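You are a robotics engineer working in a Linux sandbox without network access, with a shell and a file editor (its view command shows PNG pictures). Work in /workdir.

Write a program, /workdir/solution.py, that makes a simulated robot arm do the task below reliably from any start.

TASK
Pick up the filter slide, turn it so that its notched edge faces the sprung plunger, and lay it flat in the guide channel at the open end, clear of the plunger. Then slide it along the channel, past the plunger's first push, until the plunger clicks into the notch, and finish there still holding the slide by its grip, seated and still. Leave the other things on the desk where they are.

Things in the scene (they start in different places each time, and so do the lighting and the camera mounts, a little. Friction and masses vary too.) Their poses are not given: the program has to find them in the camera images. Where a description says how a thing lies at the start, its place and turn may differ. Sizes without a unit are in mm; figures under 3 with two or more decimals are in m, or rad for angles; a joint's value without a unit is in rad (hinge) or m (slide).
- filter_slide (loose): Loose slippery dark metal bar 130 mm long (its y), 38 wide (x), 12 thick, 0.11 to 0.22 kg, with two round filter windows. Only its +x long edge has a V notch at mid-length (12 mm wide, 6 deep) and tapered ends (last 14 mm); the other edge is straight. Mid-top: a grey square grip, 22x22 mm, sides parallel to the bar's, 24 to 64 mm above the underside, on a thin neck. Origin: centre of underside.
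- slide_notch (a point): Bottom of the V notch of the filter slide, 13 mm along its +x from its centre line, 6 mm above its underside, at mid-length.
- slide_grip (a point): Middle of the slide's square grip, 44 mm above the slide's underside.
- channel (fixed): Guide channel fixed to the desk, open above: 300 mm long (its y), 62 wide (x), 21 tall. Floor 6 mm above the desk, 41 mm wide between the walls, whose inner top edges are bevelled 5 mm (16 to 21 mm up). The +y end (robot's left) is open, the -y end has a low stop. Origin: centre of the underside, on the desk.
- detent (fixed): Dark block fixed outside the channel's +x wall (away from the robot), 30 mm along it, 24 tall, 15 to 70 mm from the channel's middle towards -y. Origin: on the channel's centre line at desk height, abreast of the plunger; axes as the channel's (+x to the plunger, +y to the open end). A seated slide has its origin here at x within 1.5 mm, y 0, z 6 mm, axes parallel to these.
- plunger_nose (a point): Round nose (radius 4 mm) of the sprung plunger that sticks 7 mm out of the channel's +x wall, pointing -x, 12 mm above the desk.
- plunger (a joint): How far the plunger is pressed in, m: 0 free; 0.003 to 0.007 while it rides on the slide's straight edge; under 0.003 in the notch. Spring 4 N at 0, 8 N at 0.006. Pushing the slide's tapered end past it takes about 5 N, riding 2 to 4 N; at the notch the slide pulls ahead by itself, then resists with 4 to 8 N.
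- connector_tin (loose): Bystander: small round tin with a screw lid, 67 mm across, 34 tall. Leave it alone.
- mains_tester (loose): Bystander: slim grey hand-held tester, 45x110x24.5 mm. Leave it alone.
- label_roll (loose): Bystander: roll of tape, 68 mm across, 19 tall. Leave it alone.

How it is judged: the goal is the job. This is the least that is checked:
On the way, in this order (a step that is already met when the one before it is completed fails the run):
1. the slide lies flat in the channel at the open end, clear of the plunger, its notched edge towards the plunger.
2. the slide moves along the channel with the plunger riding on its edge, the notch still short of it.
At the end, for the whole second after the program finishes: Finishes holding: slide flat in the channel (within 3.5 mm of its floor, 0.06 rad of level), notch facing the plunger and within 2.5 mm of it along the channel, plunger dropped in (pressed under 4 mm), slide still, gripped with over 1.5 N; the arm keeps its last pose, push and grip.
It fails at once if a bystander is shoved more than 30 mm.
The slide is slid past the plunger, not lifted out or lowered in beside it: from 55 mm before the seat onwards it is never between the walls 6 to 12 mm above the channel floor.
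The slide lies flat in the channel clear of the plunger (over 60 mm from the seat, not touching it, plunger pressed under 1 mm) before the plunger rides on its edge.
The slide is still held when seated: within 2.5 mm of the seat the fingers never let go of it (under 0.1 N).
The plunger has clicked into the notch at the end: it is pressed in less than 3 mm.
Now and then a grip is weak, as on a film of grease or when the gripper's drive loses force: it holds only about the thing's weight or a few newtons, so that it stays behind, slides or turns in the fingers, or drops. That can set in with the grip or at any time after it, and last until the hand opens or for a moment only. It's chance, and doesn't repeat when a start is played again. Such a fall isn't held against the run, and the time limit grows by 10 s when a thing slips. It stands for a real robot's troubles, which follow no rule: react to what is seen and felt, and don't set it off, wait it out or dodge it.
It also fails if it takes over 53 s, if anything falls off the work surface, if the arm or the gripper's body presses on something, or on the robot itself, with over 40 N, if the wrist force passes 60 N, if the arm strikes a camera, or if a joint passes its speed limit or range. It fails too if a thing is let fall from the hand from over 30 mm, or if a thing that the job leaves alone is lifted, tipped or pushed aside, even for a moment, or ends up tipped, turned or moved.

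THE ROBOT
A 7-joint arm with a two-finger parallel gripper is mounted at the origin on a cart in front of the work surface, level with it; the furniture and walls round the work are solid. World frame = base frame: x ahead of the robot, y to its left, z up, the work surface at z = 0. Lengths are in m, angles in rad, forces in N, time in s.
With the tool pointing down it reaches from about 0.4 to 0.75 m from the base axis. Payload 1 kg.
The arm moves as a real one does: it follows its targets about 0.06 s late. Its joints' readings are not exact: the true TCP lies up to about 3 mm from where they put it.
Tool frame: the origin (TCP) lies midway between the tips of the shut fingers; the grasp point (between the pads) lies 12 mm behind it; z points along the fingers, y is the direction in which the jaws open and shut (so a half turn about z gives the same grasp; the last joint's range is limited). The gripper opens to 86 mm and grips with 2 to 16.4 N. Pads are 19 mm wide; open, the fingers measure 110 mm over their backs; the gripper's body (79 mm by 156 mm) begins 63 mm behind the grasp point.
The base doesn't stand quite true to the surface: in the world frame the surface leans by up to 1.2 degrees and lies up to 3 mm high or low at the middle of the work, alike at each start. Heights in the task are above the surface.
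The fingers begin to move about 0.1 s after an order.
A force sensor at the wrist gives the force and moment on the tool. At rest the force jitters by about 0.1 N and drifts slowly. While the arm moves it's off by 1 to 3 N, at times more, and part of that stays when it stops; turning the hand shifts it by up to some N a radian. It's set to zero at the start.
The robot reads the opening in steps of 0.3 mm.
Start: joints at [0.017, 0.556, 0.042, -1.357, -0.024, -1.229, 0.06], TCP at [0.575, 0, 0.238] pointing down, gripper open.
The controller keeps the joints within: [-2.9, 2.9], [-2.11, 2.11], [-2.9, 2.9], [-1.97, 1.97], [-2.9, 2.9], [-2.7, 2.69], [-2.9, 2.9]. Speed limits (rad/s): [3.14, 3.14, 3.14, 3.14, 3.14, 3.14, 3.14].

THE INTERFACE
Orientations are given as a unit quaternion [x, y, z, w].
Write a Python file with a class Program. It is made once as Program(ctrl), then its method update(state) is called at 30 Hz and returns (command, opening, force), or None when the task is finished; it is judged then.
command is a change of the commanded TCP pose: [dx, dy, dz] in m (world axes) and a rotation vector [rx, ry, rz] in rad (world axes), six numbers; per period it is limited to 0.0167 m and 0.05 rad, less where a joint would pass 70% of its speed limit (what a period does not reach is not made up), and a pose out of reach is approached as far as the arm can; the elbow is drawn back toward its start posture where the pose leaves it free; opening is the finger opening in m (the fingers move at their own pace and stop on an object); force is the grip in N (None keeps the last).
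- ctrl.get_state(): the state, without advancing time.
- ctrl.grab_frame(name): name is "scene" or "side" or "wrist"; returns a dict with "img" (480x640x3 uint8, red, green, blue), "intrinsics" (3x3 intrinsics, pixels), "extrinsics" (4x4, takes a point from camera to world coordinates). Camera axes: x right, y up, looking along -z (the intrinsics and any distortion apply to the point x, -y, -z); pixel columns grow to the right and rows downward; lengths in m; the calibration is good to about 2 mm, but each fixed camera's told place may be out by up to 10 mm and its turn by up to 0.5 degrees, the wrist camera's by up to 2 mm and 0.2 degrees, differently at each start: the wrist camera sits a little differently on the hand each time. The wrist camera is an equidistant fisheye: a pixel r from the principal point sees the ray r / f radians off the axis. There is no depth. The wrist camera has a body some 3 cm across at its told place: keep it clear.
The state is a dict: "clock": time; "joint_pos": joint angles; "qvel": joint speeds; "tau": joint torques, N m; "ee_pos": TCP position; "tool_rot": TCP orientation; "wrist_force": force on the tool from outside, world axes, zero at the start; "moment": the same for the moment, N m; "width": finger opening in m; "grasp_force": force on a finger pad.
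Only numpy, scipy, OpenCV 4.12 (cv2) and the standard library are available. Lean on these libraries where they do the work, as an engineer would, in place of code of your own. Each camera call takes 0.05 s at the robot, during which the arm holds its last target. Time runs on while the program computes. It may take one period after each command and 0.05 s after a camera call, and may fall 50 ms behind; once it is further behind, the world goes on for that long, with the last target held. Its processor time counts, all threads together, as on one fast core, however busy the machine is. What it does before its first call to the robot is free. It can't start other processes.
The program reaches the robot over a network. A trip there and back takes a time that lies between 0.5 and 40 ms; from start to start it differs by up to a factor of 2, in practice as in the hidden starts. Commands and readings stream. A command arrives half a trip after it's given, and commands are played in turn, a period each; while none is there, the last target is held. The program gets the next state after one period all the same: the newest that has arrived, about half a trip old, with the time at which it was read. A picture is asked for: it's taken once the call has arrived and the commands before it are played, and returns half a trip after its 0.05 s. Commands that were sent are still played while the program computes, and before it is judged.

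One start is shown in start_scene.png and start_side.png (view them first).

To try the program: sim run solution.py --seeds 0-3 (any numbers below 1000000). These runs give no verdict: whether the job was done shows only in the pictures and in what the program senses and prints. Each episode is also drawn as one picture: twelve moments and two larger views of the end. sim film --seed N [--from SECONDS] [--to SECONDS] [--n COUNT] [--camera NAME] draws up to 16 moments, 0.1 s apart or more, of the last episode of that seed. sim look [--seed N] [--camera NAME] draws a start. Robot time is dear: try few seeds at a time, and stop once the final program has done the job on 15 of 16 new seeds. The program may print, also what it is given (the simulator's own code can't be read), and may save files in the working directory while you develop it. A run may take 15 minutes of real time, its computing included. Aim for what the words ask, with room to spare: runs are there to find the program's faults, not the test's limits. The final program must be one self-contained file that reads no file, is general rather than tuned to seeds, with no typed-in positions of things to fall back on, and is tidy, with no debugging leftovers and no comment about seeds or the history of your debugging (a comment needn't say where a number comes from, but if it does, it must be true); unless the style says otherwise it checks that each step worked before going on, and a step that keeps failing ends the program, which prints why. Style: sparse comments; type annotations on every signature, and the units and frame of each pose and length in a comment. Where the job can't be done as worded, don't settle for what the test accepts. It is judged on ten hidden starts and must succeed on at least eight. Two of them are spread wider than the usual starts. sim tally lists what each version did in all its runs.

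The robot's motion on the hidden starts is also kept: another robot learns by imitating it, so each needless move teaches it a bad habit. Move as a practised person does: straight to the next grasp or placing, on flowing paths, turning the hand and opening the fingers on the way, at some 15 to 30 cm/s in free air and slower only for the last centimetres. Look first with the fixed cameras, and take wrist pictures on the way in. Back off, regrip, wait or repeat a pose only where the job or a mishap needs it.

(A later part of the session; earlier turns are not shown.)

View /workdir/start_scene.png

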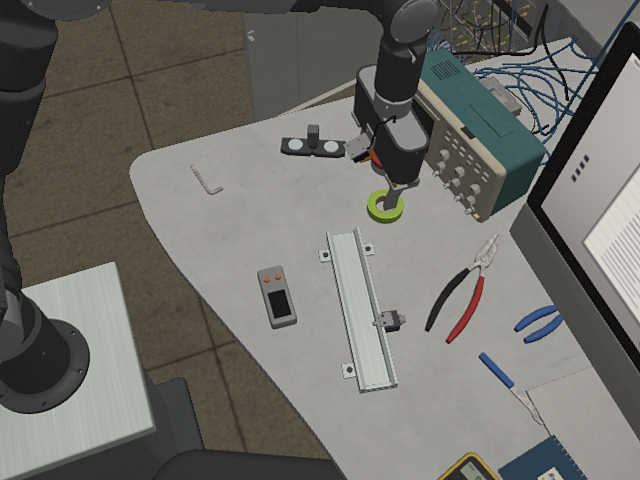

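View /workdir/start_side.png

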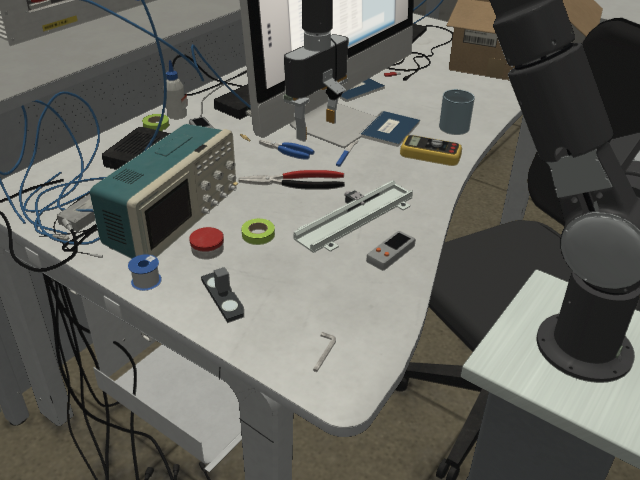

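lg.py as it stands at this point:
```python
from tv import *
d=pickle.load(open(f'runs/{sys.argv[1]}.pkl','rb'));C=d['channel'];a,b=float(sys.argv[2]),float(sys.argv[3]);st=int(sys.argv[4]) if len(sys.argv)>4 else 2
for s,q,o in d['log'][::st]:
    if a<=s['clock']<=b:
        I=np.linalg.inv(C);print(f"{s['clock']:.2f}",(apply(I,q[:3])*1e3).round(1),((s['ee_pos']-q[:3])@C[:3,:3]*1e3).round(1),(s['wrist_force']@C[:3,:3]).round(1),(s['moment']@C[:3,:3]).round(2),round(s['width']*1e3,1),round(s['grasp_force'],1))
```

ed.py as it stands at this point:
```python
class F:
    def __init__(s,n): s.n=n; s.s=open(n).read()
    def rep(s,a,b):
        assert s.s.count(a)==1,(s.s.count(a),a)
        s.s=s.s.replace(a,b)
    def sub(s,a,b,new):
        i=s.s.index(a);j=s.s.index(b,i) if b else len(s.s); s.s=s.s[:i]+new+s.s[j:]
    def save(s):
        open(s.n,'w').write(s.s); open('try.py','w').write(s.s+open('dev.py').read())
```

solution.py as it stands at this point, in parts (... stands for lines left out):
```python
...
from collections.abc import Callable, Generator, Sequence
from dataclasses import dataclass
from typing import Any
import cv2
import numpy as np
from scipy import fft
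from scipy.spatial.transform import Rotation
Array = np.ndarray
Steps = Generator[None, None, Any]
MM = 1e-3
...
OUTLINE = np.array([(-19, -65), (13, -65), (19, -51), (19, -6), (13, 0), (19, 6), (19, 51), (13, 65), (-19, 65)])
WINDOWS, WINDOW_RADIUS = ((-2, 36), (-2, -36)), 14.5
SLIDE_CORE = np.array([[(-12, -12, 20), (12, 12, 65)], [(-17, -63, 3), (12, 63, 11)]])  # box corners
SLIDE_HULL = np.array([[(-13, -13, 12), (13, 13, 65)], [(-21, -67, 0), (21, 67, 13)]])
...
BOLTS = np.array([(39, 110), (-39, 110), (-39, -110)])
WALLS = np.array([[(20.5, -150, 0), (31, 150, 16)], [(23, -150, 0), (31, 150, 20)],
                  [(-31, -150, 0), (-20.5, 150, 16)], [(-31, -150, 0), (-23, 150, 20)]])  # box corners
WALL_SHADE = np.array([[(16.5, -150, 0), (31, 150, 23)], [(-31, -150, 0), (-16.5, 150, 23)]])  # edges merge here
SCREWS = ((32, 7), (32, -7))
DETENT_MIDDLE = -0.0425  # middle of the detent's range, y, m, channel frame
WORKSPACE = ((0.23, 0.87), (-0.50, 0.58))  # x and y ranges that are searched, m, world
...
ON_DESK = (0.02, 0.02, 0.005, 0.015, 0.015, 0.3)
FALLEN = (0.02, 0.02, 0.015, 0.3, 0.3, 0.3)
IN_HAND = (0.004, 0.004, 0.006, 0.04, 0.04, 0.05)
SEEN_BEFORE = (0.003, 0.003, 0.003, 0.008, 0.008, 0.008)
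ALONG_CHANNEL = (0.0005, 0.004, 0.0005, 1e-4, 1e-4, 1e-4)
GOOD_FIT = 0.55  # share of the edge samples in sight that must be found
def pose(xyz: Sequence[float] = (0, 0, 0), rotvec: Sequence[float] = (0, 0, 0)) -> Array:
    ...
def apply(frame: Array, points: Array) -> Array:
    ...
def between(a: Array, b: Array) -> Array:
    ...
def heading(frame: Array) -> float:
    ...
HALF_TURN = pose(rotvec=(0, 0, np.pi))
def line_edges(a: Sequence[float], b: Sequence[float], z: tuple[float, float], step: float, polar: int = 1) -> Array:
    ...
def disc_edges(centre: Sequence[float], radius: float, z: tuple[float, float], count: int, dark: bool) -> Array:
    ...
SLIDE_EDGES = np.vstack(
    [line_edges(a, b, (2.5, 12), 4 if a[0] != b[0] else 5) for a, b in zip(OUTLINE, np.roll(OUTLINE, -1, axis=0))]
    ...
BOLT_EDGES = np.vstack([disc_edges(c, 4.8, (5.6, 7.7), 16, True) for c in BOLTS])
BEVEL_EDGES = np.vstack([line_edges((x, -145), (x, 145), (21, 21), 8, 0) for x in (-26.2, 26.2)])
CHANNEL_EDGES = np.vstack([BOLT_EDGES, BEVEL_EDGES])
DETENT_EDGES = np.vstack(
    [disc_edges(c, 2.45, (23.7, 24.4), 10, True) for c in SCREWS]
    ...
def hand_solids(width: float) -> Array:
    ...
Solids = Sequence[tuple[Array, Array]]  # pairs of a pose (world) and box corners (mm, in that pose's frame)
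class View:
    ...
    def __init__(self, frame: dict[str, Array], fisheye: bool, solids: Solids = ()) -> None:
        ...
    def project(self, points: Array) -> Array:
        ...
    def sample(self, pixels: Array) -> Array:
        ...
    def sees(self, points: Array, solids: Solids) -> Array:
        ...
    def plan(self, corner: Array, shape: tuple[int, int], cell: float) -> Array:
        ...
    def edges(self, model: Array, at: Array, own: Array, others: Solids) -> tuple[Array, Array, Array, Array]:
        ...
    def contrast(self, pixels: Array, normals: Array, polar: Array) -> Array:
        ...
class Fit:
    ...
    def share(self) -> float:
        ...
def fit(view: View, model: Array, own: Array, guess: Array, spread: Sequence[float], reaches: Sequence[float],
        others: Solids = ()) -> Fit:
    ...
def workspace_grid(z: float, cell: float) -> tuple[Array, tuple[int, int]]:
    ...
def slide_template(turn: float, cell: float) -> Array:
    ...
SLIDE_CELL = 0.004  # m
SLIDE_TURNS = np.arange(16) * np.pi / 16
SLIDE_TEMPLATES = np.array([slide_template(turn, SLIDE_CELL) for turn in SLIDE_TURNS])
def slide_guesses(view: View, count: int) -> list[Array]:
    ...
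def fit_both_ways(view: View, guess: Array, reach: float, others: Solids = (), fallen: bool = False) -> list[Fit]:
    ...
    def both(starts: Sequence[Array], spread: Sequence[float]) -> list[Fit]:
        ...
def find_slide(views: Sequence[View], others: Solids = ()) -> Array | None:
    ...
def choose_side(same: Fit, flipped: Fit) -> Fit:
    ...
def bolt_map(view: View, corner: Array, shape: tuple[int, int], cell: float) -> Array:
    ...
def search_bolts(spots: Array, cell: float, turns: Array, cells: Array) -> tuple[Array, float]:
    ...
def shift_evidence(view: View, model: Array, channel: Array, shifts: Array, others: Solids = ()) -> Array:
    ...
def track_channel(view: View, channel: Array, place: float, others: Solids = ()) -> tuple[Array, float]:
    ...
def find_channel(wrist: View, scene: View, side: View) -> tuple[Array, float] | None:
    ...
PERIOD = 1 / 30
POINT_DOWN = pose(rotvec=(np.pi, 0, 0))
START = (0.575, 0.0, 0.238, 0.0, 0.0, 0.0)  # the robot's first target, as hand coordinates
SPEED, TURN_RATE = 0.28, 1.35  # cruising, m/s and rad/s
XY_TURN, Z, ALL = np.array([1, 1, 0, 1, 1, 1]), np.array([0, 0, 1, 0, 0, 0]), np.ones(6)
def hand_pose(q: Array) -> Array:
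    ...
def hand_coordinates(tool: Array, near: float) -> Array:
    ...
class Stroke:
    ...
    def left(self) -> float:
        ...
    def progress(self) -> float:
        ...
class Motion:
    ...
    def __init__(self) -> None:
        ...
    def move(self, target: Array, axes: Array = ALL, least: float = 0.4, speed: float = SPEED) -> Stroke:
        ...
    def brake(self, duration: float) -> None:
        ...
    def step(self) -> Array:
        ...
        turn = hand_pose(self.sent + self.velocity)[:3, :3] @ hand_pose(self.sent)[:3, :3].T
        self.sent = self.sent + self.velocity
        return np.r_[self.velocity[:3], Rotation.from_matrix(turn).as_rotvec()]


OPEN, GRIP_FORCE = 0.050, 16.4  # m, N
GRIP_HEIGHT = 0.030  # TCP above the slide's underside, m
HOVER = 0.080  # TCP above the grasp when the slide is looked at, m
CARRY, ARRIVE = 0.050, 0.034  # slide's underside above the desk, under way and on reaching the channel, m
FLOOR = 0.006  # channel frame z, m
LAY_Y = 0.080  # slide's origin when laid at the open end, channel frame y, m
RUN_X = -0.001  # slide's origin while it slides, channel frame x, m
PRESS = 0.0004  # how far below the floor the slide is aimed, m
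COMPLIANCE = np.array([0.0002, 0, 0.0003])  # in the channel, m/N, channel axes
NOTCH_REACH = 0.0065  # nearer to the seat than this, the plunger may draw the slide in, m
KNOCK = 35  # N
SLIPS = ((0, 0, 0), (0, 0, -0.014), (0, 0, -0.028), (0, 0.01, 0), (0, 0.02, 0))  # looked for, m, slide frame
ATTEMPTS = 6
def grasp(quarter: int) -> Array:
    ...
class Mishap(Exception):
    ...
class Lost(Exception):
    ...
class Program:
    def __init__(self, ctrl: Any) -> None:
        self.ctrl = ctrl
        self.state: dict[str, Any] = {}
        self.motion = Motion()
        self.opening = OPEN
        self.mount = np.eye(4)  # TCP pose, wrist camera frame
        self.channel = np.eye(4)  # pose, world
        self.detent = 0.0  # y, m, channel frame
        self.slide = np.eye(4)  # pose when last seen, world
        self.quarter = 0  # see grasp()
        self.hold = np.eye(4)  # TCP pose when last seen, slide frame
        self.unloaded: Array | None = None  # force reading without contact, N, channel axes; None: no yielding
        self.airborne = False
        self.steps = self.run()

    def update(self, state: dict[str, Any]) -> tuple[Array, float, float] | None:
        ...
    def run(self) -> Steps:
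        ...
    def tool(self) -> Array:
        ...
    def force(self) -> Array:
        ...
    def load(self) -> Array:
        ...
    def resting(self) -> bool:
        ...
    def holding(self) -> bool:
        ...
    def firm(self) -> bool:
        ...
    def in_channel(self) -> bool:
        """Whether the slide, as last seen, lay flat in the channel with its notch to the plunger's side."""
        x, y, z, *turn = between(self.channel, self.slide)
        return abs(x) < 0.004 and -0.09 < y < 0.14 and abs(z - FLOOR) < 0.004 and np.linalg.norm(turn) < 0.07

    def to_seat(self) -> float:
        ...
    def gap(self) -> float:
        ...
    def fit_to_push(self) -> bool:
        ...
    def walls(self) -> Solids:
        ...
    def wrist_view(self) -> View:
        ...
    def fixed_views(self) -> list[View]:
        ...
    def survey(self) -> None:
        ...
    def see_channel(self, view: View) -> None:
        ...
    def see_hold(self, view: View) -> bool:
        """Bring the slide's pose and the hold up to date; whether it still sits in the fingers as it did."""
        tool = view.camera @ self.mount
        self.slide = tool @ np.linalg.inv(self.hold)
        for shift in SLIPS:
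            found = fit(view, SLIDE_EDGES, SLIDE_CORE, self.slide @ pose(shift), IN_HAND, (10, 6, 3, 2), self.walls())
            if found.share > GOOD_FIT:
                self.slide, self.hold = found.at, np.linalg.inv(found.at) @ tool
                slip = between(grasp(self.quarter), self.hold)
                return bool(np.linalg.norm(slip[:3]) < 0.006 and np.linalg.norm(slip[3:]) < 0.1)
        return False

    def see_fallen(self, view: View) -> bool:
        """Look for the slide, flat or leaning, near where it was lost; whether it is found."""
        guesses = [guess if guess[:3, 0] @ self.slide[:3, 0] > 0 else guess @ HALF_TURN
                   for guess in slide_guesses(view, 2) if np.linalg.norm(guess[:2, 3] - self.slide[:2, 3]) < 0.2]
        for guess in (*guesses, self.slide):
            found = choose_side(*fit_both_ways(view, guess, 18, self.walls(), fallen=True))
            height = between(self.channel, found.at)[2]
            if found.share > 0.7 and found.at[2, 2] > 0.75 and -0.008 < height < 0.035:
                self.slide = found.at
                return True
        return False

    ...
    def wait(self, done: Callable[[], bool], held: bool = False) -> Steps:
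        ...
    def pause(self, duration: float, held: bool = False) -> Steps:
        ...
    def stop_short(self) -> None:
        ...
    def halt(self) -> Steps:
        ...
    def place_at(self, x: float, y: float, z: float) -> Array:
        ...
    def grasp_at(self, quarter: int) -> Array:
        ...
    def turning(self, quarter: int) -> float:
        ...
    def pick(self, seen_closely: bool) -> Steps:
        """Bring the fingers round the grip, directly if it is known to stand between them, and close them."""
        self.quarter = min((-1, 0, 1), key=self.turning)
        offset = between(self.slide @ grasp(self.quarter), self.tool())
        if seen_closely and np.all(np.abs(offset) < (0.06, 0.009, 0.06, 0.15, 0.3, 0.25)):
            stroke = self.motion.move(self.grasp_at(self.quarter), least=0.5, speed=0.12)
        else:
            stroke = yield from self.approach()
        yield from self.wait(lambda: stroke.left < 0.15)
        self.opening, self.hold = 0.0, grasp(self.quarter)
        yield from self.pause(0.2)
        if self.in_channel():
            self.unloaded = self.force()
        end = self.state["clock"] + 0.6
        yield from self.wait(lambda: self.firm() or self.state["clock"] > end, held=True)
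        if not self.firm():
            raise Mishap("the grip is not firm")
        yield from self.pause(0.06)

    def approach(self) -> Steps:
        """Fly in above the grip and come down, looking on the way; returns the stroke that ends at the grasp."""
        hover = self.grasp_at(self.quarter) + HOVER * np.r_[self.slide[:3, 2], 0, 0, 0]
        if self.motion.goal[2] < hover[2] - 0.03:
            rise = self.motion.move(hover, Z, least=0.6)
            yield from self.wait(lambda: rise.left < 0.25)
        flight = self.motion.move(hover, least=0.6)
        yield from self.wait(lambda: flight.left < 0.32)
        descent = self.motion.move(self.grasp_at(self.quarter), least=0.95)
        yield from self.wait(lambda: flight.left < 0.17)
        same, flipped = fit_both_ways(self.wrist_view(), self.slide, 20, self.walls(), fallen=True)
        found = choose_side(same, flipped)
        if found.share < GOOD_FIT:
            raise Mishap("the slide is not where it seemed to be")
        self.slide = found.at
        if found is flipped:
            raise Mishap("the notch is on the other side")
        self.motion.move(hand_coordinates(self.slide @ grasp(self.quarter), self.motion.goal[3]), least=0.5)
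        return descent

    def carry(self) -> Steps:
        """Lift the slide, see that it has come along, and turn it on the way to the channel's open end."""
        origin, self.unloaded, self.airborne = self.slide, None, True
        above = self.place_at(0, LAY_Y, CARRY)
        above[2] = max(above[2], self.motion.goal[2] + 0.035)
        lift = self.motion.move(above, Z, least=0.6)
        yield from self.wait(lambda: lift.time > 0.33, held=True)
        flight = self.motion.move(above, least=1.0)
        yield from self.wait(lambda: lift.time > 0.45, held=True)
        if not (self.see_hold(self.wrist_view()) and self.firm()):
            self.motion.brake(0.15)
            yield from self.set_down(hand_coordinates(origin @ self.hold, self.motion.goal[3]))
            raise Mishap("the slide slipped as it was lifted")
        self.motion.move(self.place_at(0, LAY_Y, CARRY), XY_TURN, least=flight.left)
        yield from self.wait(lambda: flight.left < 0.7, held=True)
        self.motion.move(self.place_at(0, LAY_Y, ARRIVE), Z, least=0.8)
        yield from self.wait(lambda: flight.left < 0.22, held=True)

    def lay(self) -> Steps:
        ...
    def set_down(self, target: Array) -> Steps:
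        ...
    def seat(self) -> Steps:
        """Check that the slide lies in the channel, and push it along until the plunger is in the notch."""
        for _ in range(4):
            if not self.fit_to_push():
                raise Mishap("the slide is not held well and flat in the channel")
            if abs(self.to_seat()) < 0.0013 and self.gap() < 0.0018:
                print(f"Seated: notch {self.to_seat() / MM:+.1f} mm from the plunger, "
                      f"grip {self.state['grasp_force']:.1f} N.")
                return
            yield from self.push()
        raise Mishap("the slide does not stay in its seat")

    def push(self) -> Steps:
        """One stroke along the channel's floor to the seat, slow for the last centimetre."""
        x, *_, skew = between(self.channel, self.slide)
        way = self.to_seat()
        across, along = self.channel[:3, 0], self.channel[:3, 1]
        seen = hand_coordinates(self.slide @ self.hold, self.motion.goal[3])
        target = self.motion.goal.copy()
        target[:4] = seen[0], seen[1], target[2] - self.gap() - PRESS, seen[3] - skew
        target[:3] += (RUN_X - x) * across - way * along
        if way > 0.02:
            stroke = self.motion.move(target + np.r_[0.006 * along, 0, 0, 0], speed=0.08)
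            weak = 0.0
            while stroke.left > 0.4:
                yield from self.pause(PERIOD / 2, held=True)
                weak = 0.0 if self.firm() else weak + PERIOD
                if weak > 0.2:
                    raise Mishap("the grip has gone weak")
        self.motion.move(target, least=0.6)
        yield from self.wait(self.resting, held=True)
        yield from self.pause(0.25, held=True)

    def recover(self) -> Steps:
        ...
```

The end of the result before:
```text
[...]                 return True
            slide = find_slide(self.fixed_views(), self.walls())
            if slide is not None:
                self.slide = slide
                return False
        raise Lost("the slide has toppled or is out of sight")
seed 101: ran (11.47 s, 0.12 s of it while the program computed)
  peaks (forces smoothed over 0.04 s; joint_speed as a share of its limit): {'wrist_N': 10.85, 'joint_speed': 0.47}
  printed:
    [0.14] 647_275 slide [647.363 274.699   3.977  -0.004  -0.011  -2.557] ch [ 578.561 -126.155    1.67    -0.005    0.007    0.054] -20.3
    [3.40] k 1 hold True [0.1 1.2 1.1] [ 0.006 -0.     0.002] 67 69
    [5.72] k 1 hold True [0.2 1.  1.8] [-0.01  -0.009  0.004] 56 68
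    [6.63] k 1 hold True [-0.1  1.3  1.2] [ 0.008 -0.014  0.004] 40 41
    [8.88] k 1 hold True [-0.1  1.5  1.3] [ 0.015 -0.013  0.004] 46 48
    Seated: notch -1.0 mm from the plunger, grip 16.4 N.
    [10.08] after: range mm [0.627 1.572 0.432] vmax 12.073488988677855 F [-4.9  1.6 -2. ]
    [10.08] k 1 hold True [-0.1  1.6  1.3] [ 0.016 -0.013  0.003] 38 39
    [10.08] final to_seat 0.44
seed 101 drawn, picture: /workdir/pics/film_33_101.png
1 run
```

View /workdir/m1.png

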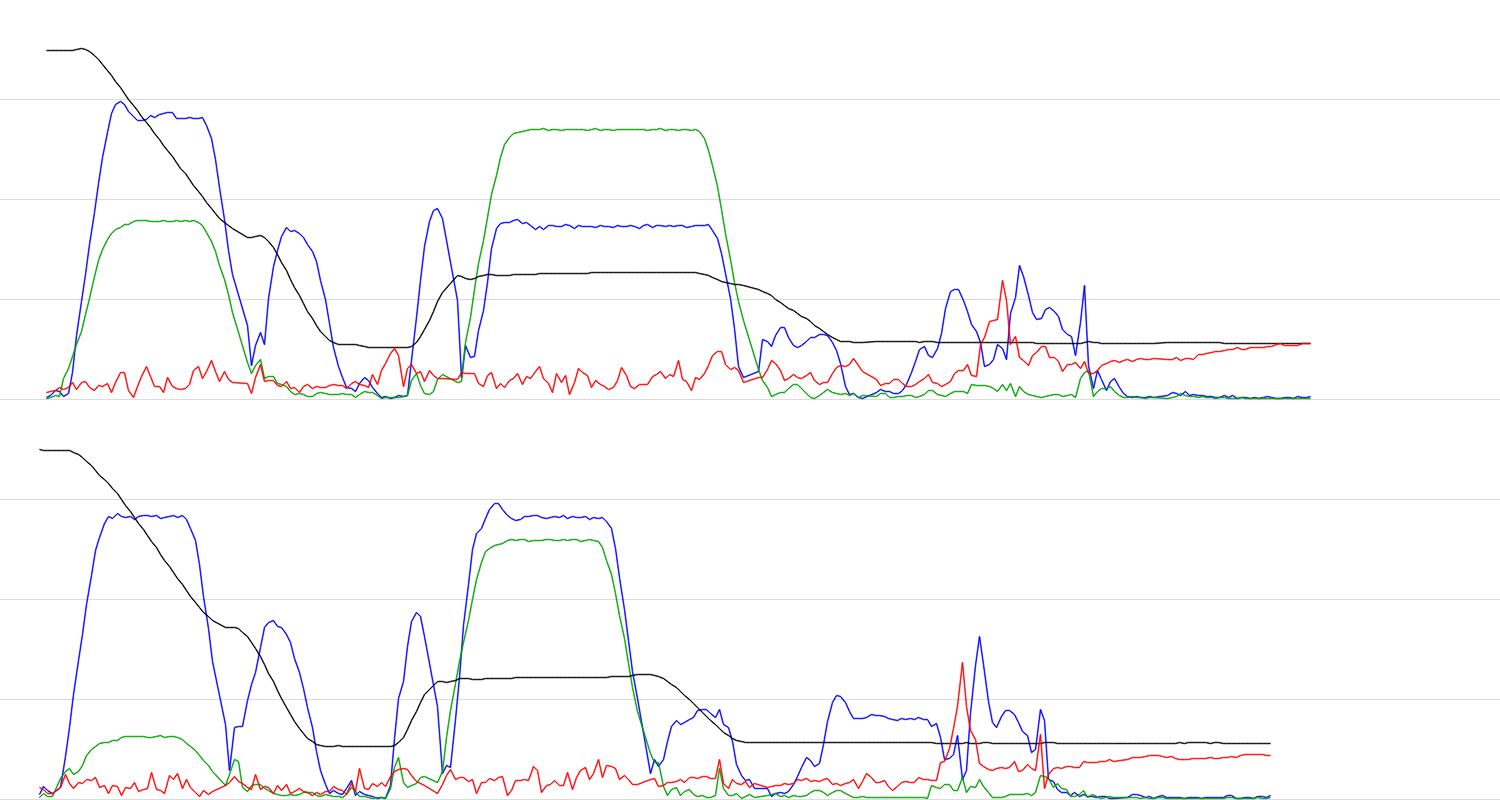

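```bash
cd /workdir; python3 lg.py 647_275 7.8 9.7 1 | cut -c1-75
```

```text
7.81 [ 1.   9.6 36.5] [-0.9 16.9 -0.8] [-3.   5.   2.1] [ 1.18  0.57 -0.18]
7.84 [ 1.   7.  36.3] [-0.9 15.1 -0.4] [-2.6  3.1 -0.8] [ 1.12  0.38 -0.11]
7.88 [ 1.   4.3 36.1] [-0.9 13.6 -0.4] [-2.6  2.7 -0.8] [ 1.08  0.33 -0.07]
7.91 [ 1.   1.7 36. ] [-1.  12.8 -0.5] [-2.3  2.5 -0. ] [ 0.96  0.33 -0.07]
7.94 [ 0.9 -0.9 35.9] [-0.9 12.5 -0.3] [-3.5  2.4 -0.8] [ 0.93  0.38 -0.07]
7.97 [ 0.9 -3.3 35.9] [-0.9 12.2 -0.4] [-3.3  3.2 -0.6] [ 0.94  0.44 -0.09]
8.01 [ 0.8 -5.5 35.9] [-0.9 11.8 -0.5] [-3.4  3.9  0.9] [ 0.96  0.49 -0.07]
8.04 [ 0.8 -7.5 35.9] [-0.9 10.8 -0.5] [-3.6  3.8 -0.1] [ 0.97  0.48 -0.07]
8.07 [ 0.8 -9.3 35.9] [-0.9  9.6 -0.4] [-2.9  3.  -0.2] [ 0.97  0.45 -0.07]
8.11 [  0.8 -11.   35.8] [-0.9  8.3 -0.4] [-2.8  3.1 -0.1] [ 0.95  0.44 -0.
8.14 [  0.8 -12.5  35.8] [-1.   7.1 -0.4] [-2.9  2.4 -0.1] [ 0.91  0.41 -0.
8.18 [  0.8 -13.8  35.8] [-1.1  6.1 -0.4] [-2.1  1.3 -1. ] [ 0.89  0.41 -0.
8.21 [  0.8 -15.   35.7] [-1.1  5.2 -0.4] [-2.9  1.7 -1. ] [ 0.85  0.39 -0.
8.24 [  0.8 -16.   35.6] [-1.1  4.1 -0.2] [-2.2  1.9 -1.8] [0.92 0.41 0.  ]
8.28 [  0.8 -16.9  35.6] [-1.1  3.6 -0.1] [-2.5  1.9 -1.9] [0.73 0.42 0.  ]
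8.31 [  0.8 -17.7  35.5] [-1.2  1.8  0.1] [-2.4 -1.7 -1.1] [-0.11  0.49 -0.
8.34 [  0.9 -18.4  35.5] [-0.7 -1.3  0.8] [ 0.7 -3.  -2. ] [0.34 0.41 0.05]
8.38 [  0.9 -18.9  35.6] [-1.4 -1.5  1. ] [-1.9  1.7  0.4] [0.86 0.52 0.13]
8.41 [  0.9 -19.3  35.5] [-1.4 -1.3  0.7] [-2.3 -0.  -1.2] [0.43 0.52 0.11]
8.44 [  0.9 -19.7  35.5] [-1.1 -0.1  0.3] [-2.3  0.1 -1.8] [ 0.35  0.43 -0.
8.47 [  0.9 -19.9  35.5] [-0.7  0.5  0.1] [-3.  -0.  -1.4] [0.26 0.53 0.02]
8.51 [  0.9 -20.   35.5] [-0.7  0.4  0.1] [-2.9  1.4 -1.5] [0.68 0.43 0.04]
8.54 [  0.8 -20.1  35.5] [-1. -0. -0.] [-2.9  2.3 -0.7] [0.94 0.52 0.08] 21
8.57 [  0.8 -20.1  35.5] [-1.3 -0.6 -0.1] [-2.9  2.1 -1.3] [0.8  0.46 0.12]
8.61 [  0.8 -20.1  35.5] [-1.2 -1.  -0.1] [-3.1  1.7 -1.1] [0.75 0.49 0.13]
8.64 [  0.8 -20.1  35.4] [-1.3 -1.2 -0.1] [-2.9  1.6 -1.9] [0.78 0.47 0.18]
8.68 [  0.8 -20.1  35.4] [-1.3 -1.3  0. ] [-3.2  1.3 -2. ] [0.76 0.47 0.16]
8.71 [  0.8 -20.1  35.4] [-1.3 -1.3  0.1] [-3.1  1.1 -1.8] [0.7  0.5  0.17]
8.74 [  0.7 -20.1  35.3] [-1.2 -1.2  0.2] [-3.3  1.  -2. ] [0.67 0.5  0.16]
8.78 [  0.7 -20.1  35.3] [-1.2 -1.3  0.3] [-3.4  1.  -1.9] [0.66 0.54 0.16]
8.81 [  0.7 -20.1  35.3] [-1.2 -1.2  0.3] [-3.4  1.  -1.7] [0.65 0.56 0.16]
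8.84 [  0.7 -20.1  35.3] [-1.2 -1.1  0.3] [-3.4  1.  -1.7] [0.62 0.56 0.15]
8.88 [  0.7 -20.1  35.3] [-1.2 -1.1  0.3] [-3.5  0.9 -1.7] [0.6  0.59 0.15]
8.98 [  0.7 -20.1  35.3] [-1.2 -0.7  0.4] [-3.6  0.8 -1.2] [0.58 0.66 0.13]
9.02 [  0.7 -20.1  35.3] [-1.1 -0.5  0.5] [-3.8  0.9 -0.9] [0.6  0.67 0.13]
9.05 [  0.7 -20.1  35.3] [-1.2 -0.3  0.4] [-3.9  1.2 -1. ] [0.65 0.65 0.13]
9.08 [  0.7 -20.1  35.3] [-1.1 -0.2  0.5] [-3.7  1.  -0.9] [0.65 0.66 0.09]
9.12 [  0.7 -20.1  35.3] [-1.  -0.   0.5] [-3.7  1.3 -1. ] [0.63 0.67 0.06]
9.15 [  0.7 -20.1  35.3] [-0.9  0.1  0.4] [-3.7  1.4 -1. ] [0.65 0.65 0.06]
9.18 [  0.7 -20.1  35.3] [-0.8  0.2  0.5] [-3.7  1.3 -0.9] [0.67 0.65 0.07]
9.22 [  0.7 -20.1  35.3] [-0.7  0.2  0.5] [-4.1  1.5 -0.8] [0.69 0.68 0.06]
9.25 [  0.7 -20.1  35.3] [-0.7  0.3  0.5] [-4.1  1.4 -0.9] [0.68 0.69 0.07]
9.28 [  0.7 -20.1  35.3] [-0.6  0.3  0.5] [-4.3  1.4 -0.8] [0.68 0.7  0.07]
9.32 [  0.7 -20.1  35.3] [-0.5  0.3  0.5] [-4.2  1.6 -1. ] [0.69 0.71 0.07]
9.35 [  0.7 -20.1  35.3] [-0.5  0.4  0.4] [-4.4  1.7 -1. ] [0.7  0.72 0.08]
9.38 [  0.7 -20.1  35.3] [-0.5  0.4  0.5] [-4.3  1.7 -1.2] [0.69 0.72 0.07]
9.42 [  0.7 -20.1  35.3] [-0.5  0.4  0.4] [-4.4  1.6 -1.1] [0.69 0.73 0.07]
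9.45 [  0.7 -20.1  35.3] [-0.5  0.4  0.3] [-4.4  1.7 -1.3] [0.7  0.75 0.07]
9.48 [  0.7 -20.1  35.3] [-0.6  0.4  0.2] [-4.4  1.6 -1.5] [0.71 0.75 0.07]
9.52 [  0.7 -20.1  35.3] [-0.6  0.4  0.2] [-4.6  1.7 -1.6] [0.71 0.75 0.09]
9.55 [  0.7 -20.1  35.3] [-0.5  0.3  0.2] [-4.4  1.6 -1.7] [0.7  0.75 0.08]
9.58 [  0.7 -20.1  35.3] [-0.6  0.3  0.2] [-4.4  1.6 -1.7] [0.71 0.77 0.08]
9.62 [  0.7 -20.1  35.3] [-0.6  0.3  0.2] [-4.5  1.6 -1.9] [0.72 0.77 0.07]
9.65 [  0.7 -20.1  35.3] [-0.6  0.3  0.1] [-4.5  1.6 -1.9] [0.69 0.76 0.07]
9.68 [  0.7 -20.1  35.3] [-0.6  0.4  0.1] [-4.5  1.7 -1.9] [0.71 0.79 0.08]
```

```bash
cd /workdir; python3 - <<'E'
from ed import F
f=F('solution.py')
f.rep("""        yield from self.pause(0.25, held=True)
""",'''        yield from self.settle()

    def settle(self) -> Steps:
        """Wait, though not for long, until the hand has stopped swinging about its target along the channel."""
        misses = []  # TCP less its target, m, channel axes
        for _ in range(round(1.2 / PERIOD)):
            yield from self.pause(PERIOD / 2, held=True)
            misses.append((self.state["ee_pos"] - self.motion.sent[:3]) @ self.channel[:3, :3])
            if len(misses) >= 8 and np.ptp(misses[-8:], axis=0).max() < 0.0005 and abs(misses[-1][1]) < 0.0008:
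                return
''')
f.rep("target[2] - self.gap() - PRESS, seen","target[2] - self.gap(), seen")
f.rep("""            stroke = self.motion.move(target + np.r_[0.006""","""            target[2] -= PRESS
            stroke = self.motion.move(target + np.r_[0.006""")
f.rep("""        self.airborne = False
        self.steps""","""        self.hold_seen = False  # in the last picture, and not merely assumed
        self.airborne = False
        self.steps""")
f.rep("""            if found.share > GOOD_FIT:
                self.slide, self.hold""","""            self.hold_seen = found.share > GOOD_FIT
            if self.hold_seen:
                self.slide, self.hold""")
f.rep("""            if abs(self.to_seat()) < 0.0013 and""","""            if not self.hold_seen:
                raise Lost("the slide cannot be made out at its seat")
            if abs(self.to_seat()) < 0.0013 and""")
f.rep("HOVER = 0.080","HOVER = 0.090")
f.rep("flight.left < 0.32","flight.left < 0.42")
f.rep("least=0.95","least=1.05")
f.rep("flight.left < 0.17","flight.left < 0.2")
f.rep("lift.time > 0.33","lift.time > 0.26")
f.rep("lift.time > 0.45","lift.time > 0.42")
f.rep("x, y, z, *turn = between(self.channel, self.slide)","x, y, z, *turn = between(self.channel, self.slide)  # m, rad, channel frame")
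f.rep("x, *_, skew = between(self.channel, self.slide)","x, *_, skew = between(self.channel, self.slide)  # m, rad, channel frame")
f.rep("slip = between(grasp(self.quarter), self.hold)","slip = between(grasp(self.quarter), self.hold)  # m, rad, tool frame")
f.rep("height = between(self.channel, found.at)[2]","height = between(self.channel, found.at)[2]  # m, channel frame")
f.rep("offset = between(self.slide @ grasp(self.quarter), self.tool())","offset = between(self.slide @ grasp(self.quarter), self.tool())  # m, rad, tool frame at the grasp")
f.rep("""        origin, self.unloaded, self.airborne = self.slide, None, True
""","""        origin = self.slide  # pose, world
        self.unloaded, self.airborne = None, True
""")
f.rep("""        tool = view.camera @ self.mount
""","""        tool = view.camera @ self.mount  # pose, world
""")
f.rep("""    # Moving
""","""    # Moving; every target is in hand coordinates
""")
f.save()
E
sed -n '1,/^PERIOD/p' solution.py; awk 'length>120' solution.py;  sim run try.py --seeds 200-207 | grep -E "^seed.*(ran|stopped)|peaks|Seat|s: |Giving|after|final|False|slide \["
```

```text
"""Lay the filter slide in the guide channel and slide it until the plunger clicks into its notch.

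Lengths are in m, angles in rad, forces in N and times in s, unless a comment says otherwise.
A pose is a 4x4 matrix; its comment names the frame it is given in.
"""
from collections.abc import Callable, Generator, Sequence
from dataclasses import dataclass
from typing import Any

import cv2
import numpy as np
from scipy import fft
from scipy.spatial.transform import Rotation

Array = np.ndarray
Steps = Generator[None, None, Any]
MM = 1e-3

# Slide, mm in the slide frame.
OUTLINE = np.array([(-19, -65), (13, -65), (19, -51), (19, -6), (13, 0), (19, 6), (19, 51), (13, 65), (-19, 65)])
WINDOWS, WINDOW_RADIUS = ((-2, 36), (-2, -36)), 14.5
SLIDE_CORE = np.array([[(-12, -12, 20), (12, 12, 65)], [(-17, -63, 3), (12, 63, 11)]])  # box corners
SLIDE_HULL = np.array([[(-13, -13, 12), (13, 13, 65)], [(-21, -67, 0), (21, 67, 13)]])

# Channel, mm in the channel frame; the detent's parts in the detent frame.
BOLTS = np.array([(39, 110), (-39, 110), (-39, -110)])
WALLS = np.array([[(20.5, -150, 0), (31, 150, 16)], [(23, -150, 0), (31, 150, 20)],
                  [(-31, -150, 0), (-20.5, 150, 16)], [(-31, -150, 0), (-23, 150, 20)]])  # box corners
WALL_SHADE = np.array([[(16.5, -150, 0), (31, 150, 23)], [(-31, -150, 0), (-16.5, 150, 23)]])  # edges merge here
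SCREWS = ((32, 7), (32, -7))
DETENT_MIDDLE = -0.0425  # middle of the detent's range, y, m, channel frame

WORKSPACE = ((0.23, 0.87), (-0.50, 0.58))  # x and y ranges that are searched, m, world

# How far a guessed pose may be out: m along, then rad about, the thing's own x, y and z.
ON_DESK = (0.02, 0.02, 0.005, 0.015, 0.015, 0.3)
FALLEN = (0.02, 0.02, 0.015, 0.3, 0.3, 0.3)
IN_HAND = (0.004, 0.004, 0.006, 0.04, 0.04, 0.05)
SEEN_BEFORE = (0.003, 0.003, 0.003, 0.008, 0.008, 0.008)
ALONG_CHANNEL = (0.0005, 0.004, 0.0005, 1e-4, 1e-4, 1e-4)
GOOD_FIT = 0.55  # share of the edge samples in sight that must be found


def pose(xyz: Sequence[float] = (0, 0, 0), rotvec: Sequence[float] = (0, 0, 0)) -> Array:
    """Pose from a shift (m) and a rotation vector (rad), in the frame they are given in."""
    out = np.eye(4)
    out[:3, :3] = cv2.Rodrigues(np.array(rotvec, float))[0]
    out[:3, 3] = xyz
    return out


def apply(frame: Array, points: Array) -> Array:
    """Points (m) given in `frame`, expressed in the frame that `frame` is given in."""
    return points @ frame[:3, :3].T + frame[:3, 3]


def between(a: Array, b: Array) -> Array:
    """Pose b as seen from pose a: shift (m) and rotation vector (rad) in a's frame."""
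    rel = np.linalg.inv(a) @ b
    return np.r_[rel[:3, 3], Rotation.from_matrix(rel[:3, :3]).as_rotvec()]


def heading(frame: Array) -> float:
    """Turn (rad) of a pose's x axis about the z axis of the frame it is given in."""
    return float(np.arctan2(frame[1, 0], frame[0, 0]))


HALF_TURN = pose(rotvec=(0, 0, np.pi))


# An edge sample is a row, in the thing's frame: x, y (m), the bottom and top z (m) of the upright face it lies on,
# the unit normal x, y that points from dark to bright, and 1 if that polarity can be relied on.
def line_edges(a: Sequence[float], b: Sequence[float], z: tuple[float, float], step: float, polar: int = 1) -> Array:
    """Samples from a to b, bright on the right; all arguments in mm in the thing's frame."""
    span = np.subtract(b, a)
    length = np.linalg.norm(span)
    count = max(2, round(length / step))
    xy = a + np.outer(np.linspace(2, length - 2, count), span / length)
    return np.array([(*p * MM, z[0] * MM, z[1] * MM, span[1] / length, -span[0] / length, polar) for p in xy])


def disc_edges(centre: Sequence[float], radius: float, z: tuple[float, float], count: int, dark: bool) -> Array:
    """Samples round a dark or bright disc; lengths in mm in the thing's frame."""
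    turn = np.linspace(0, 2 * np.pi, count, endpoint=False)
    return np.array([(*(centre + radius * n) * MM, z[0] * MM, z[1] * MM, *(n if dark else -n), 1)
                     for n in np.c_[np.cos(turn), np.sin(turn)]])


SLIDE_EDGES = np.vstack(
    [line_edges(a, b, (2.5, 12), 4 if a[0] != b[0] else 5) for a, b in zip(OUTLINE, np.roll(OUTLINE, -1, axis=0))]
    + [disc_edges(c, WINDOW_RADIUS, (13.1, 13.1), 24, False) for c in WINDOWS])
BOLT_EDGES = np.vstack([disc_edges(c, 4.8, (5.6, 7.7), 16, True) for c in BOLTS])
BEVEL_EDGES = np.vstack([line_edges((x, -145), (x, 145), (21, 21), 8, 0) for x in (-26.2, 26.2)])
CHANNEL_EDGES = np.vstack([BOLT_EDGES, BEVEL_EDGES])
DETENT_EDGES = np.vstack(
    [disc_edges(c, 2.45, (23.7, 24.4), 10, True) for c in SCREWS]
    + [line_edges((33, -14.7), (54, -14.7), (0, 21.2), 4), line_edges((54, 14.7), (33, 14.7), (0, 21.2), 4),
       line_edges((46.9, 12), (46.9, -12), (23.5, 23.5), 4)])


def hand_solids(width: float) -> Array:
    """Boxes round the fingers and the gripper's body, mm in the tool frame, for an opening in m."""
    half = width / MM / 2
    finger = np.array([[(-11, half - 1, -45), (11, half + 10, 1)], [(-12, half, -80), (12, half + 18, -40)],
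                       [(-12, half, -106), (12, half + 50, -78)]])
    other = np.sort(finger * (1, -1, 1), axis=1)
    return np.vstack([finger, other, [[(-32, -80, -140), (32, 80, -106)]]])


Solids = Sequence[tuple[Array, Array]]  # pairs of a pose (world) and box corners (mm, in that pose's frame)


class View:
    """One picture with its calibration, and the solids known to stand in its way."""

    def __init__(self, frame: dict[str, Array], fisheye: bool, solids: Solids = ()) -> None:
        self.image = cv2.GaussianBlur(frame["img"].astype(np.float32), (5, 5), 0.7)
        self.intrinsics = np.asarray(frame["intrinsics"])
        self.camera = np.asarray(frame["extrinsics"])  # pose, world
        self.fisheye = fisheye
        self.solids = list(solids)

    def project(self, points: Array) -> Array:
        """Pixels of points (m, world)."""
        ray = (points - self.camera[:3, 3]) @ self.camera[:3, :3] * (1, -1, -1)
        if self.fisheye:
            radius = np.hypot(ray[..., :1], ray[..., 1:2]) + 1e-12
            scale = np.arctan2(radius, ray[..., 2:]) / radius
        else:
            scale = 1 / np.maximum(ray[..., 2:], 1e-3)
        return ray[..., :2] * scale * self.intrinsics.diagonal()[:2] + self.intrinsics[:2, 2]

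    def sample(self, pixels: Array) -> Array:
        return cv2.remap(self.image, pixels.astype("f"), None, cv2.INTER_LINEAR, borderMode=cv2.BORDER_REPLICATE)

    def sees(self, points: Array, solids: Solids) -> Array:
        """Which points (m, world) are in the picture and not behind a solid."""
        pixels = self.project(points)
        seen = np.all((pixels > 4) & (pixels < np.array(self.image.shape[1::-1]) - 5), axis=1)
        for frame, boxes in (*self.solids, *solids):
            inverse = np.linalg.inv(frame)
            eye = apply(inverse, self.camera[:3, 3])
            ray = apply(inverse, points) - eye + 1e-12
            cuts = (boxes[:, :, None] * MM - eye) / ray
            enter, leave = cuts.min(axis=1).max(axis=2), cuts.max(axis=1).min(axis=2)
            seen &= ~np.any((enter < leave) & (enter < 1) & (leave > 0), axis=0)
        return seen

    def plan(self, corner: Array, shape: tuple[int, int], cell: float) -> Array:
        """The level plane through `corner` (m, world), in grey: rows along x, columns along y, `cell` m apart."""
        rows, columns = np.mgrid[-4:shape[0] + 8:4, -4:shape[1] + 8:4] + 1.5
        pixels = self.project(corner + cell * np.dstack([rows, columns, 0 * rows])).astype(np.float32)
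        pixels = cv2.resize(pixels, None, fx=4, fy=4)[4:shape[0] + 4, 4:shape[1] + 4]
        return cv2.cvtColor(self.sample(pixels), cv2.COLOR_RGB2GRAY)

    def edges(self, model: Array, at: Array, own: Array, others: Solids) -> tuple[Array, Array, Array, Array]:
        """The samples in sight of a thing at pose `at` (world): points (m, its frame), pixels, normals, polarity."""
        eye = apply(np.linalg.inv(at), self.camera[:3, 3])
        facing = np.sum((eye[:2] - model[:, :2]) * model[:, 4:6], axis=1) > 0
        points = np.c_[model[:, :2], np.where(facing, model[:, 2], model[:, 3])]
        seen = self.sees(apply(at, points), [(at, own), *others])
        points, model = points[seen], model[seen]
        tangent = np.c_[-model[:, 5], model[:, 4], 0 * model[:, 4]]
        pixels = self.project(apply(at, points))
        along = self.project(apply(at, points + 1e-4 * tangent)) - pixels
        normals = np.c_[-along[:, 1], along[:, 0]] / np.linalg.norm(along, axis=1, keepdims=True)
        return points, pixels, normals, model[:, 6] > 0

    def contrast(self, pixels: Array, normals: Array, polar: Array) -> Array:
        """Relative step in brightness, or colour, along each sample's normal, at that sample's row of pixels."""
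        bright, dark = self.sample(pixels + normals[:, None]), self.sample(pixels - normals[:, None])
        step = (bright - dark) / (np.median(bright[..., 1]) + 1)
        return np.where(polar[:, None], step.mean(axis=2), 2.2 * np.linalg.norm(step, axis=2))


@dataclass
class Fit:
    at: Array  # pose, world
    hits: float  # edge samples that lie on an edge of the picture
    seen: int  # edge samples in sight

    @property
    def share(self) -> float:
        return self.hits / max(self.seen, 36)


def fit(view: View, model: Array, own: Array, guess: Array, spread: Sequence[float], reaches: Sequence[float],
        others: Solids = ()) -> Fit:
    """Fit a thing's edges to a picture, searching `reaches` pixels to each side in turn.

    guess: pose, world. spread: its uncertainty along (m) and about (rad) the thing's own axes.
    """
    at, hits, seen = guess, 0.0, 0
    prior = np.diag(0.8 / np.asarray(spread))
    for reach in reaches:
        points, pixels, normals, polar = view.edges(model, at, own, others)
        seen = len(points)
        if seen < 8:
            return Fit(guess, 0.0, seen)
        offsets = np.arange(-reach - 0.5, reach + 0.6, 0.5)
        steps = view.contrast(pixels[:, None] + offsets[:, None] * normals[:, None], normals, polar)
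        peak = (steps[:, 1:-1] >= steps[:, :-2]) & (steps[:, 1:-1] > steps[:, 2:])
        best = 1 + np.argmax(peak * steps[:, 1:-1] * np.exp(-(offsets[1:-1] / reach) ** 2), axis=1)
        before, top, after = (steps[np.arange(seen), best + i] for i in (-1, 0, 1))
        found = (top > 0.08) & (top >= before) & (top > after)
        miss = offsets[best] + found * 0.25 * (after - before) / np.maximum(2 * top - before - after, 1e-6)

        motions = np.array([np.broadcast_to(a, points.shape) for a in np.eye(3)]
                           + [np.cross(a, points) for a in np.eye(3)])
        jacobian = np.sum((view.project(apply(at, points + 1e-5 * motions)) - pixels) * normals, axis=2).T / 1e-5
        pull = prior @ between(at, guess)
        change = np.zeros(6)
        for scale in (reach, reach / 2, reach / 4):
            weight = found / np.hypot(1, (miss - jacobian @ change) / scale)
            change = np.linalg.lstsq(np.vstack([jacobian * weight[:, None], prior]), np.r_[miss * weight, pull])[0]
        at = at @ pose(change[:3], change[3:])
        hits = float(np.sum(found * np.exp(-((miss - jacobian @ change) / 0.9) ** 2)))
    return Fit(at, hits, seen)


def workspace_grid(z: float, cell: float) -> tuple[Array, tuple[int, int]]:
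    """Corner (m, world) and shape of a grid of `cell` m over the workspace at height z (m, world)."""
    (x0, x1), (y0, y1) = WORKSPACE
    return np.array([x0, y0, z]), (round((x1 - x0) / cell), round((y1 - y0) / cell))


def slide_template(turn: float, cell: float) -> Array:
    """Spectrum of a kernel that answers to a dark bar with two bright windows; heading in rad, world; cell in m."""
    shape = workspace_grid(0, cell)[1]
    grid = np.dstack(np.meshgrid(*(fft.fftfreq(n) * n * cell / MM for n in shape), indexing="ij"))
    x, y = np.abs(grid @ pose(rotvec=(0, 0, turn))[:2, :2]).transpose(2, 0, 1)
    to_window = np.hypot(x, y - WINDOWS[0][1])
    outside = np.maximum(x - 19, y - 65)
    bar, windows, surround = (outside < 0) & (to_window > 15), to_window < 11, (outside > 4) & (outside < 12)
    return fft.rfft2((bar / bar.sum() - 0.5 * windows / windows.sum() - 0.5 * surround / surround.sum()).astype("f"))


SLIDE_CELL = 0.004  # m
SLIDE_TURNS = np.arange(16) * np.pi / 16
SLIDE_TEMPLATES = np.array([slide_template(turn, SLIDE_CELL) for turn in SLIDE_TURNS])


def slide_guesses(view: View, count: int) -> list[Array]:
    """The likeliest poses (world) of the slide in a picture, each up to a half turn."""
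    corner, shape = workspace_grid(0.016, SLIDE_CELL)
    plan = view.plan(corner, shape, SLIDE_CELL)
    dark = np.clip((0.85 - plan / np.percentile(plan, 75)) / 0.3, 0, 1).astype(np.float32)
    scores = fft.irfft2(fft.rfft2(dark) * SLIDE_TEMPLATES, shape)
    guesses = []
    for _ in range(count):
        k, row, column = np.unravel_index(scores.argmax(), scores.shape)
        if scores[k, row, column] < 0.3:
            break
        guesses.append(pose(corner + (row * SLIDE_CELL, column * SLIDE_CELL, -0.012), (0, 0, SLIDE_TURNS[k])))
        scores[:, max(row - 10, 0):row + 11, max(column - 10, 0):column + 11] = 0
    return guesses


def fit_both_ways(view: View, guess: Array, reach: float, others: Solids = (), fallen: bool = False) -> list[Fit]:
    """Fits of the slide with its notch as in `guess` (pose, world) and on the other side; `fallen`: it may lean."""
    def both(starts: Sequence[Array], spread: Sequence[float]) -> list[Fit]:
        rough = max((fit(view, SLIDE_EDGES, SLIDE_CORE, at, spread, (reach, reach * 0.7, reach * 0.4, 3), others)
                     for at in starts), key=lambda f: f.hits)
        return [fit(view, SLIDE_EDGES, SLIDE_CORE, at, spread, (5, 3, 2), others)
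                for at in (rough.at, rough.at @ HALF_TURN)]

    level = pose(guess[:3, 3], (0, 0, heading(guess)))
    flat = both([level], ON_DESK)
    if not fallen or max(f.share for f in flat) > 0.85:
        return flat
    leaning = both([guess, level @ pose(rotvec=(0, -0.4, 0)), level @ pose(rotvec=(0, 0.4, 0))], FALLEN)
    return leaning if max(f.hits for f in leaning) > 1.1 * max(f.hits for f in flat) else flat


def find_slide(views: Sequence[View], others: Solids = ()) -> Array | None:
    """Pose (world) of the slide lying flat; the pictures that agree on its place vote on the notch's side."""
    pairs = []
    for view in views:
        for guess in slide_guesses(view, 3):
            pair = fit_both_ways(view, guess, 12 if view.fisheye else 6, others)
            if any(f.share > GOOD_FIT and f.hits > 42 for f in pair):
                pairs.append(pair)
                break
    if not pairs:
        return None
    lead = max((f for pair in pairs for f in pair), key=lambda f: f.hits).at
    pairs = [sorted(pair, key=lambda f: -f.at[:3, 0] @ lead[:3, 0]) for pair in pairs
             if np.linalg.norm(pair[0].at[:3, 3] - lead[:3, 3]) < 0.05]
    slide = lead.copy() if sum(a.hits - b.hits for a, b in pairs) >= 0 else lead @ HALF_TURN
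    slide[:3, 3] = np.mean([pair[0].at[:3, 3] for pair in pairs], axis=0)
    return slide


def choose_side(same: Fit, flipped: Fit) -> Fit:
    """The fit with the notch where it was expected, unless the other is plainly better."""
    return flipped if flipped.share > same.share + 0.15 and flipped.hits > same.hits else same


def bolt_map(view: View, corner: Array, shape: tuple[int, int], cell: float) -> Array:
    """How much each cell of a level grid (corner in m, world; cell in m) looks like a dark spot on bright ground."""
    plan = view.plan(corner, shape, cell)
    closed = cv2.morphologyEx(plan, cv2.MORPH_CLOSE, cv2.getStructuringElement(cv2.MORPH_ELLIPSE, (7, 7)))
    ring = np.zeros((11, 11), np.uint8)
    cv2.circle(ring, (5, 5), 5, 1)
    around = np.minimum(closed, 1.25 * cv2.erode(plan, ring))
    return np.clip((around - cv2.blur(plan, (2, 2))) / np.percentile(plan, 75), 0, 0.4)


def search_bolts(spots: Array, cell: float, turns: Array, cells: Array) -> tuple[Array, float]:
    """The grid cell and heading (rad, world) at which the channel's bolts best fit a bolt map of `cell` m.

    cells: the first and the last (row, column) to try.
    """
    pad = round(0.2 / cell)
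    padded, (rows, columns) = np.pad(spots, pad), cells[1] - cells[0] + 1
    best = (-1.0, cells[0], 0.0)
    for turn in turns:
        starts = pad + cells[0] + np.rint(BOLTS * MM / cell @ pose(rotvec=(0, 0, turn))[:2, :2].T).astype(int)
        _, score, _, (column, row) = cv2.minMaxLoc(sum(padded[r:r + rows, c:c + columns] for r, c in starts))
        if score > best[0]:
            best = (score, cells[0] + (row, column), turn)
    return best[1:]


def shift_evidence(view: View, model: Array, channel: Array, shifts: Array, others: Solids = ()) -> Array:
    """Contrast along edges of the channel (pose, world), were they moved by each of `shifts` (m, its frame)."""
    points, _, normals, polar = view.edges(model, channel, WALLS, others)
    if not len(points):
        return np.zeros(len(shifts))
    pixels = view.project(apply(channel, points + shifts[:, None]))
    return np.minimum(view.contrast(pixels.swapaxes(0, 1), normals, polar), 0.25).sum(axis=0)


def track_channel(view: View, channel: Array, place: float, others: Solids = ()) -> tuple[Array, float]:
    """The channel's pose (world) and the detent's y (m, channel frame), bettered as far as the picture allows."""
    marks = np.vstack([BOLT_EDGES, DETENT_EDGES + (0, place, 0, 0, 0, 0, 0)])
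    rough = fit(view, marks, WALLS, channel, SEEN_BEFORE, (8, 5, 3), others)
    if rough.share < GOOD_FIT:
        shifts = np.mgrid[-27:28:1.5, -27:28:1.5, 0:1].reshape(3, -1).T * MM
        shifted = channel @ pose(shifts[shift_evidence(view, marks, channel, shifts, others).argmax()])
        rough = max(rough, fit(view, marks, WALLS, shifted, SEEN_BEFORE, (5, 3, 2), others), key=lambda f: f.hits)
    if rough.share < 0.4:
        return channel, place
    channel = fit(view, np.vstack([marks, BEVEL_EDGES]), WALLS, rough.at, SEEN_BEFORE, (3, 2), others).at
    detent = fit(view, DETENT_EDGES, WALLS, channel @ pose((0, place, 0)), ALONG_CHANNEL, (4, 2), others)
    return channel, float(between(channel, detent.at)[1]) if detent.hits > 15 else place


def find_channel(wrist: View, scene: View, side: View) -> tuple[Array, float] | None:
    """The channel's pose (world) and the detent's y (m, channel frame)."""
    cell = 0.002  # m
    corner, shape = workspace_grid(0.010, cell)
    maps = [bolt_map(view, corner, shape, cell) for view in (wrist, scene, side)]
    agreed = sum(cv2.dilate(spots, np.ones((size, size))) for spots, size in zip(maps, (7, 13, 13)))
    centre, turn = search_bolts(agreed, cell, np.arange(-1.3, 1.3, 0.05), np.array([(0, 0), shape]))

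    fits = []
    for view, spots in zip((wrist, scene), maps):
        own_centre, own_turn = search_bolts(cv2.blur(spots, (3, 3)), cell, turn + np.arange(-0.12, 0.12, 0.01),
                                            np.array([centre - 18, centre + 18]))
        guess = pose(corner + np.r_[own_centre * cell, -0.007], (0, 0, own_turn))
        rough = fit(view, BOLT_EDGES, WALLS, guess, ON_DESK, (4, 3))
        if rough.hits > 21:
            fits.append((view, fit(view, CHANNEL_EDGES, WALLS, rough.at, ON_DESK, (2, 2)).at))
    if not fits:
        return None
    middle = DETENT_EDGES + (0, DETENT_MIDDLE, 0, 0, 0, 0, 0)
    shifts = np.outer(np.arange(-36, 37) * MM, (0, 1, 0))
    place = DETENT_MIDDLE + shifts[np.argmax(sum(shift_evidence(view, middle, at, shifts) for view, at in fits)), 1]
    return track_channel(wrist, fits[0][1], place)


PERIOD = 1 / 30
seed 200: ran (10.89 s)
  peaks (forces smoothed over 0.04 s; joint_speed as a share of its limit): {'wrist_N': 10.73, 'joint_speed': 0.43}
    [0.12] 508_302 slide [507.506 301.788   3.289   0.002  -0.011  -1.353] ch [ 562.659 -103.929    2.182    0.006   -0.006   -0.154] -39.6
    Seated: notch -0.1 mm from the plunger, grip 16.4 N.
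    [9.52] after: range mm [0.265 0.229 0.273] vmax 3.0747887507272065 F [-3.4 -0.5 -1.2]
    [9.52] final to_seat 0.27
seed 201: ran (10.47 s, 0.07 s of it while the program computed)
  peaks (forces smoothed over 0.04 s; joint_speed as a share of its limit): {'wrist_N': 11.39, 'joint_speed': 0.5}
    [0.13] 542_159 slide [542.111 159.009   3.279  -0.003  -0.001  -1.119] ch [ 582.075 -113.721    2.065    0.001   -0.005    0.048] -41.6
    Seated: notch -0.0 mm from the plunger, grip 16.4 N.
    [9.09] after: range mm [0.445 0.573 0.136] vmax 3.7815197296801033 F [-3.1  0.2 -0.5]
    [9.09] final to_seat 0.45
seed 202: ran (11.24 s, 0.15 s of it while the program computed)
  peaks (forces smoothed over 0.04 s; joint_speed as a share of its limit): {'wrist_N': 12.43, 'joint_speed': 0.46}
    [0.12] 577_193 slide [576.687 192.763   1.055   0.013  -0.008  -2.348] ch [ 542.693 -119.666    2.595    0.004   -0.009    0.099] -45.6
    Seated: notch +0.2 mm from the plunger, grip 16.4 N.
    [9.87] after: range mm [0.505 0.31  0.2  ] vmax 5.268005567899551 F [-5.1 -1.2 -1. ]
    [9.87] final to_seat 0.52
seed 203: ran (10.39 s, 0.14 s of it while the program computed)
  peaks (forces smoothed over 0.04 s; joint_speed as a share of its limit): {'wrist_N': 11.11, 'joint_speed': 0.15}
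    [0.14] 570_238 slide [569.872 237.612   3.813   0.001  -0.002   0.738] ch [ 569.81  -127.188    0.924    0.006   -0.006   -0.132] -22.6
    Seated: notch -0.4 mm from the plunger, grip 16.4 N.
    [9.01] after: range mm [0.685 0.381 0.17 ] vmax 3.933928868469952 F [-5.6  2.   5. ]
    [9.01] final to_seat -0.01
seed 204: ran (10.99 s)
  peaks (forces smoothed over 0.04 s; joint_speed as a share of its limit): {'wrist_N': 14.02, 'joint_speed': 0.27}
    [0.12] 535_310 slide [535.148 310.27    2.52    0.001  -0.01    1.064] ch [554.978 -93.762   2.89    0.009  -0.004  -0.132] -58.6
    Seated: notch -0.3 mm from the plunger, grip 16.4 N.
    [9.62] after: range mm [0.538 0.139 0.213] vmax 5.519138815636333 F [-5.8  2.2 12.1]
    [9.62] final to_seat -0.47
seed 205: ran (11.09 s, 0.12 s of it while the program computed)
  peaks (forces smoothed over 0.04 s; joint_speed as a share of its limit): {'wrist_N': 12.11, 'joint_speed': 0.28}
    [0.13] 539_267 slide [538.518 267.083   3.382   0.01   -0.007  -0.508] ch [ 480.752 -140.153    4.273    0.004   -0.003   -0.153] -62.6
    Seated: notch -0.2 mm from the plunger, grip 16.4 N.
    [9.71] after: range mm [0.401 0.301 0.231] vmax 3.773533106111038 F [-3.1  0.6 -1. ]
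    [9.71] final to_seat -0.04
seed 206: ran (11.18 s)
  peaks (forces smoothed over 0.04 s; joint_speed as a share of its limit): {'wrist_N': 16.71, 'joint_speed': 0.23}
    [0.12] 554_263 slide [553.529 263.022   4.397   0.005  -0.013   1.412] ch [ 575.722 -123.803    2.115    0.004   -0.006   -0.082] -64.4
    Seated: notch -0.8 mm from the plunger, grip 16.4 N.
    [9.81] after: range mm [0.491 0.678 1.833] vmax 7.244782705708665 F [-2.2  2.3 -1.3]
    [9.81] final to_seat -0.32
seed 207: ran (10.23 s, 0.1 s of it while the program computed)
  peaks (forces smoothed over 0.04 s; joint_speed as a share of its limit): {'wrist_N': 10.47, 'joint_speed': 0.46}
    [0.12] 443_172 slide [442.906 171.924   2.055   0.004  -0.005  -0.842] ch [ 499.251 -128.838    2.887    0.004   -0.011    0.041] -43.6
    Seated: notch -0.2 mm from the plunger, grip 16.4 N.
    [8.86] after: range mm [0.635 0.754 0.334] vmax 8.953836085802404 F [-3.1  0.4 -1.2]
    [8.86] final to_seat 0.01
```

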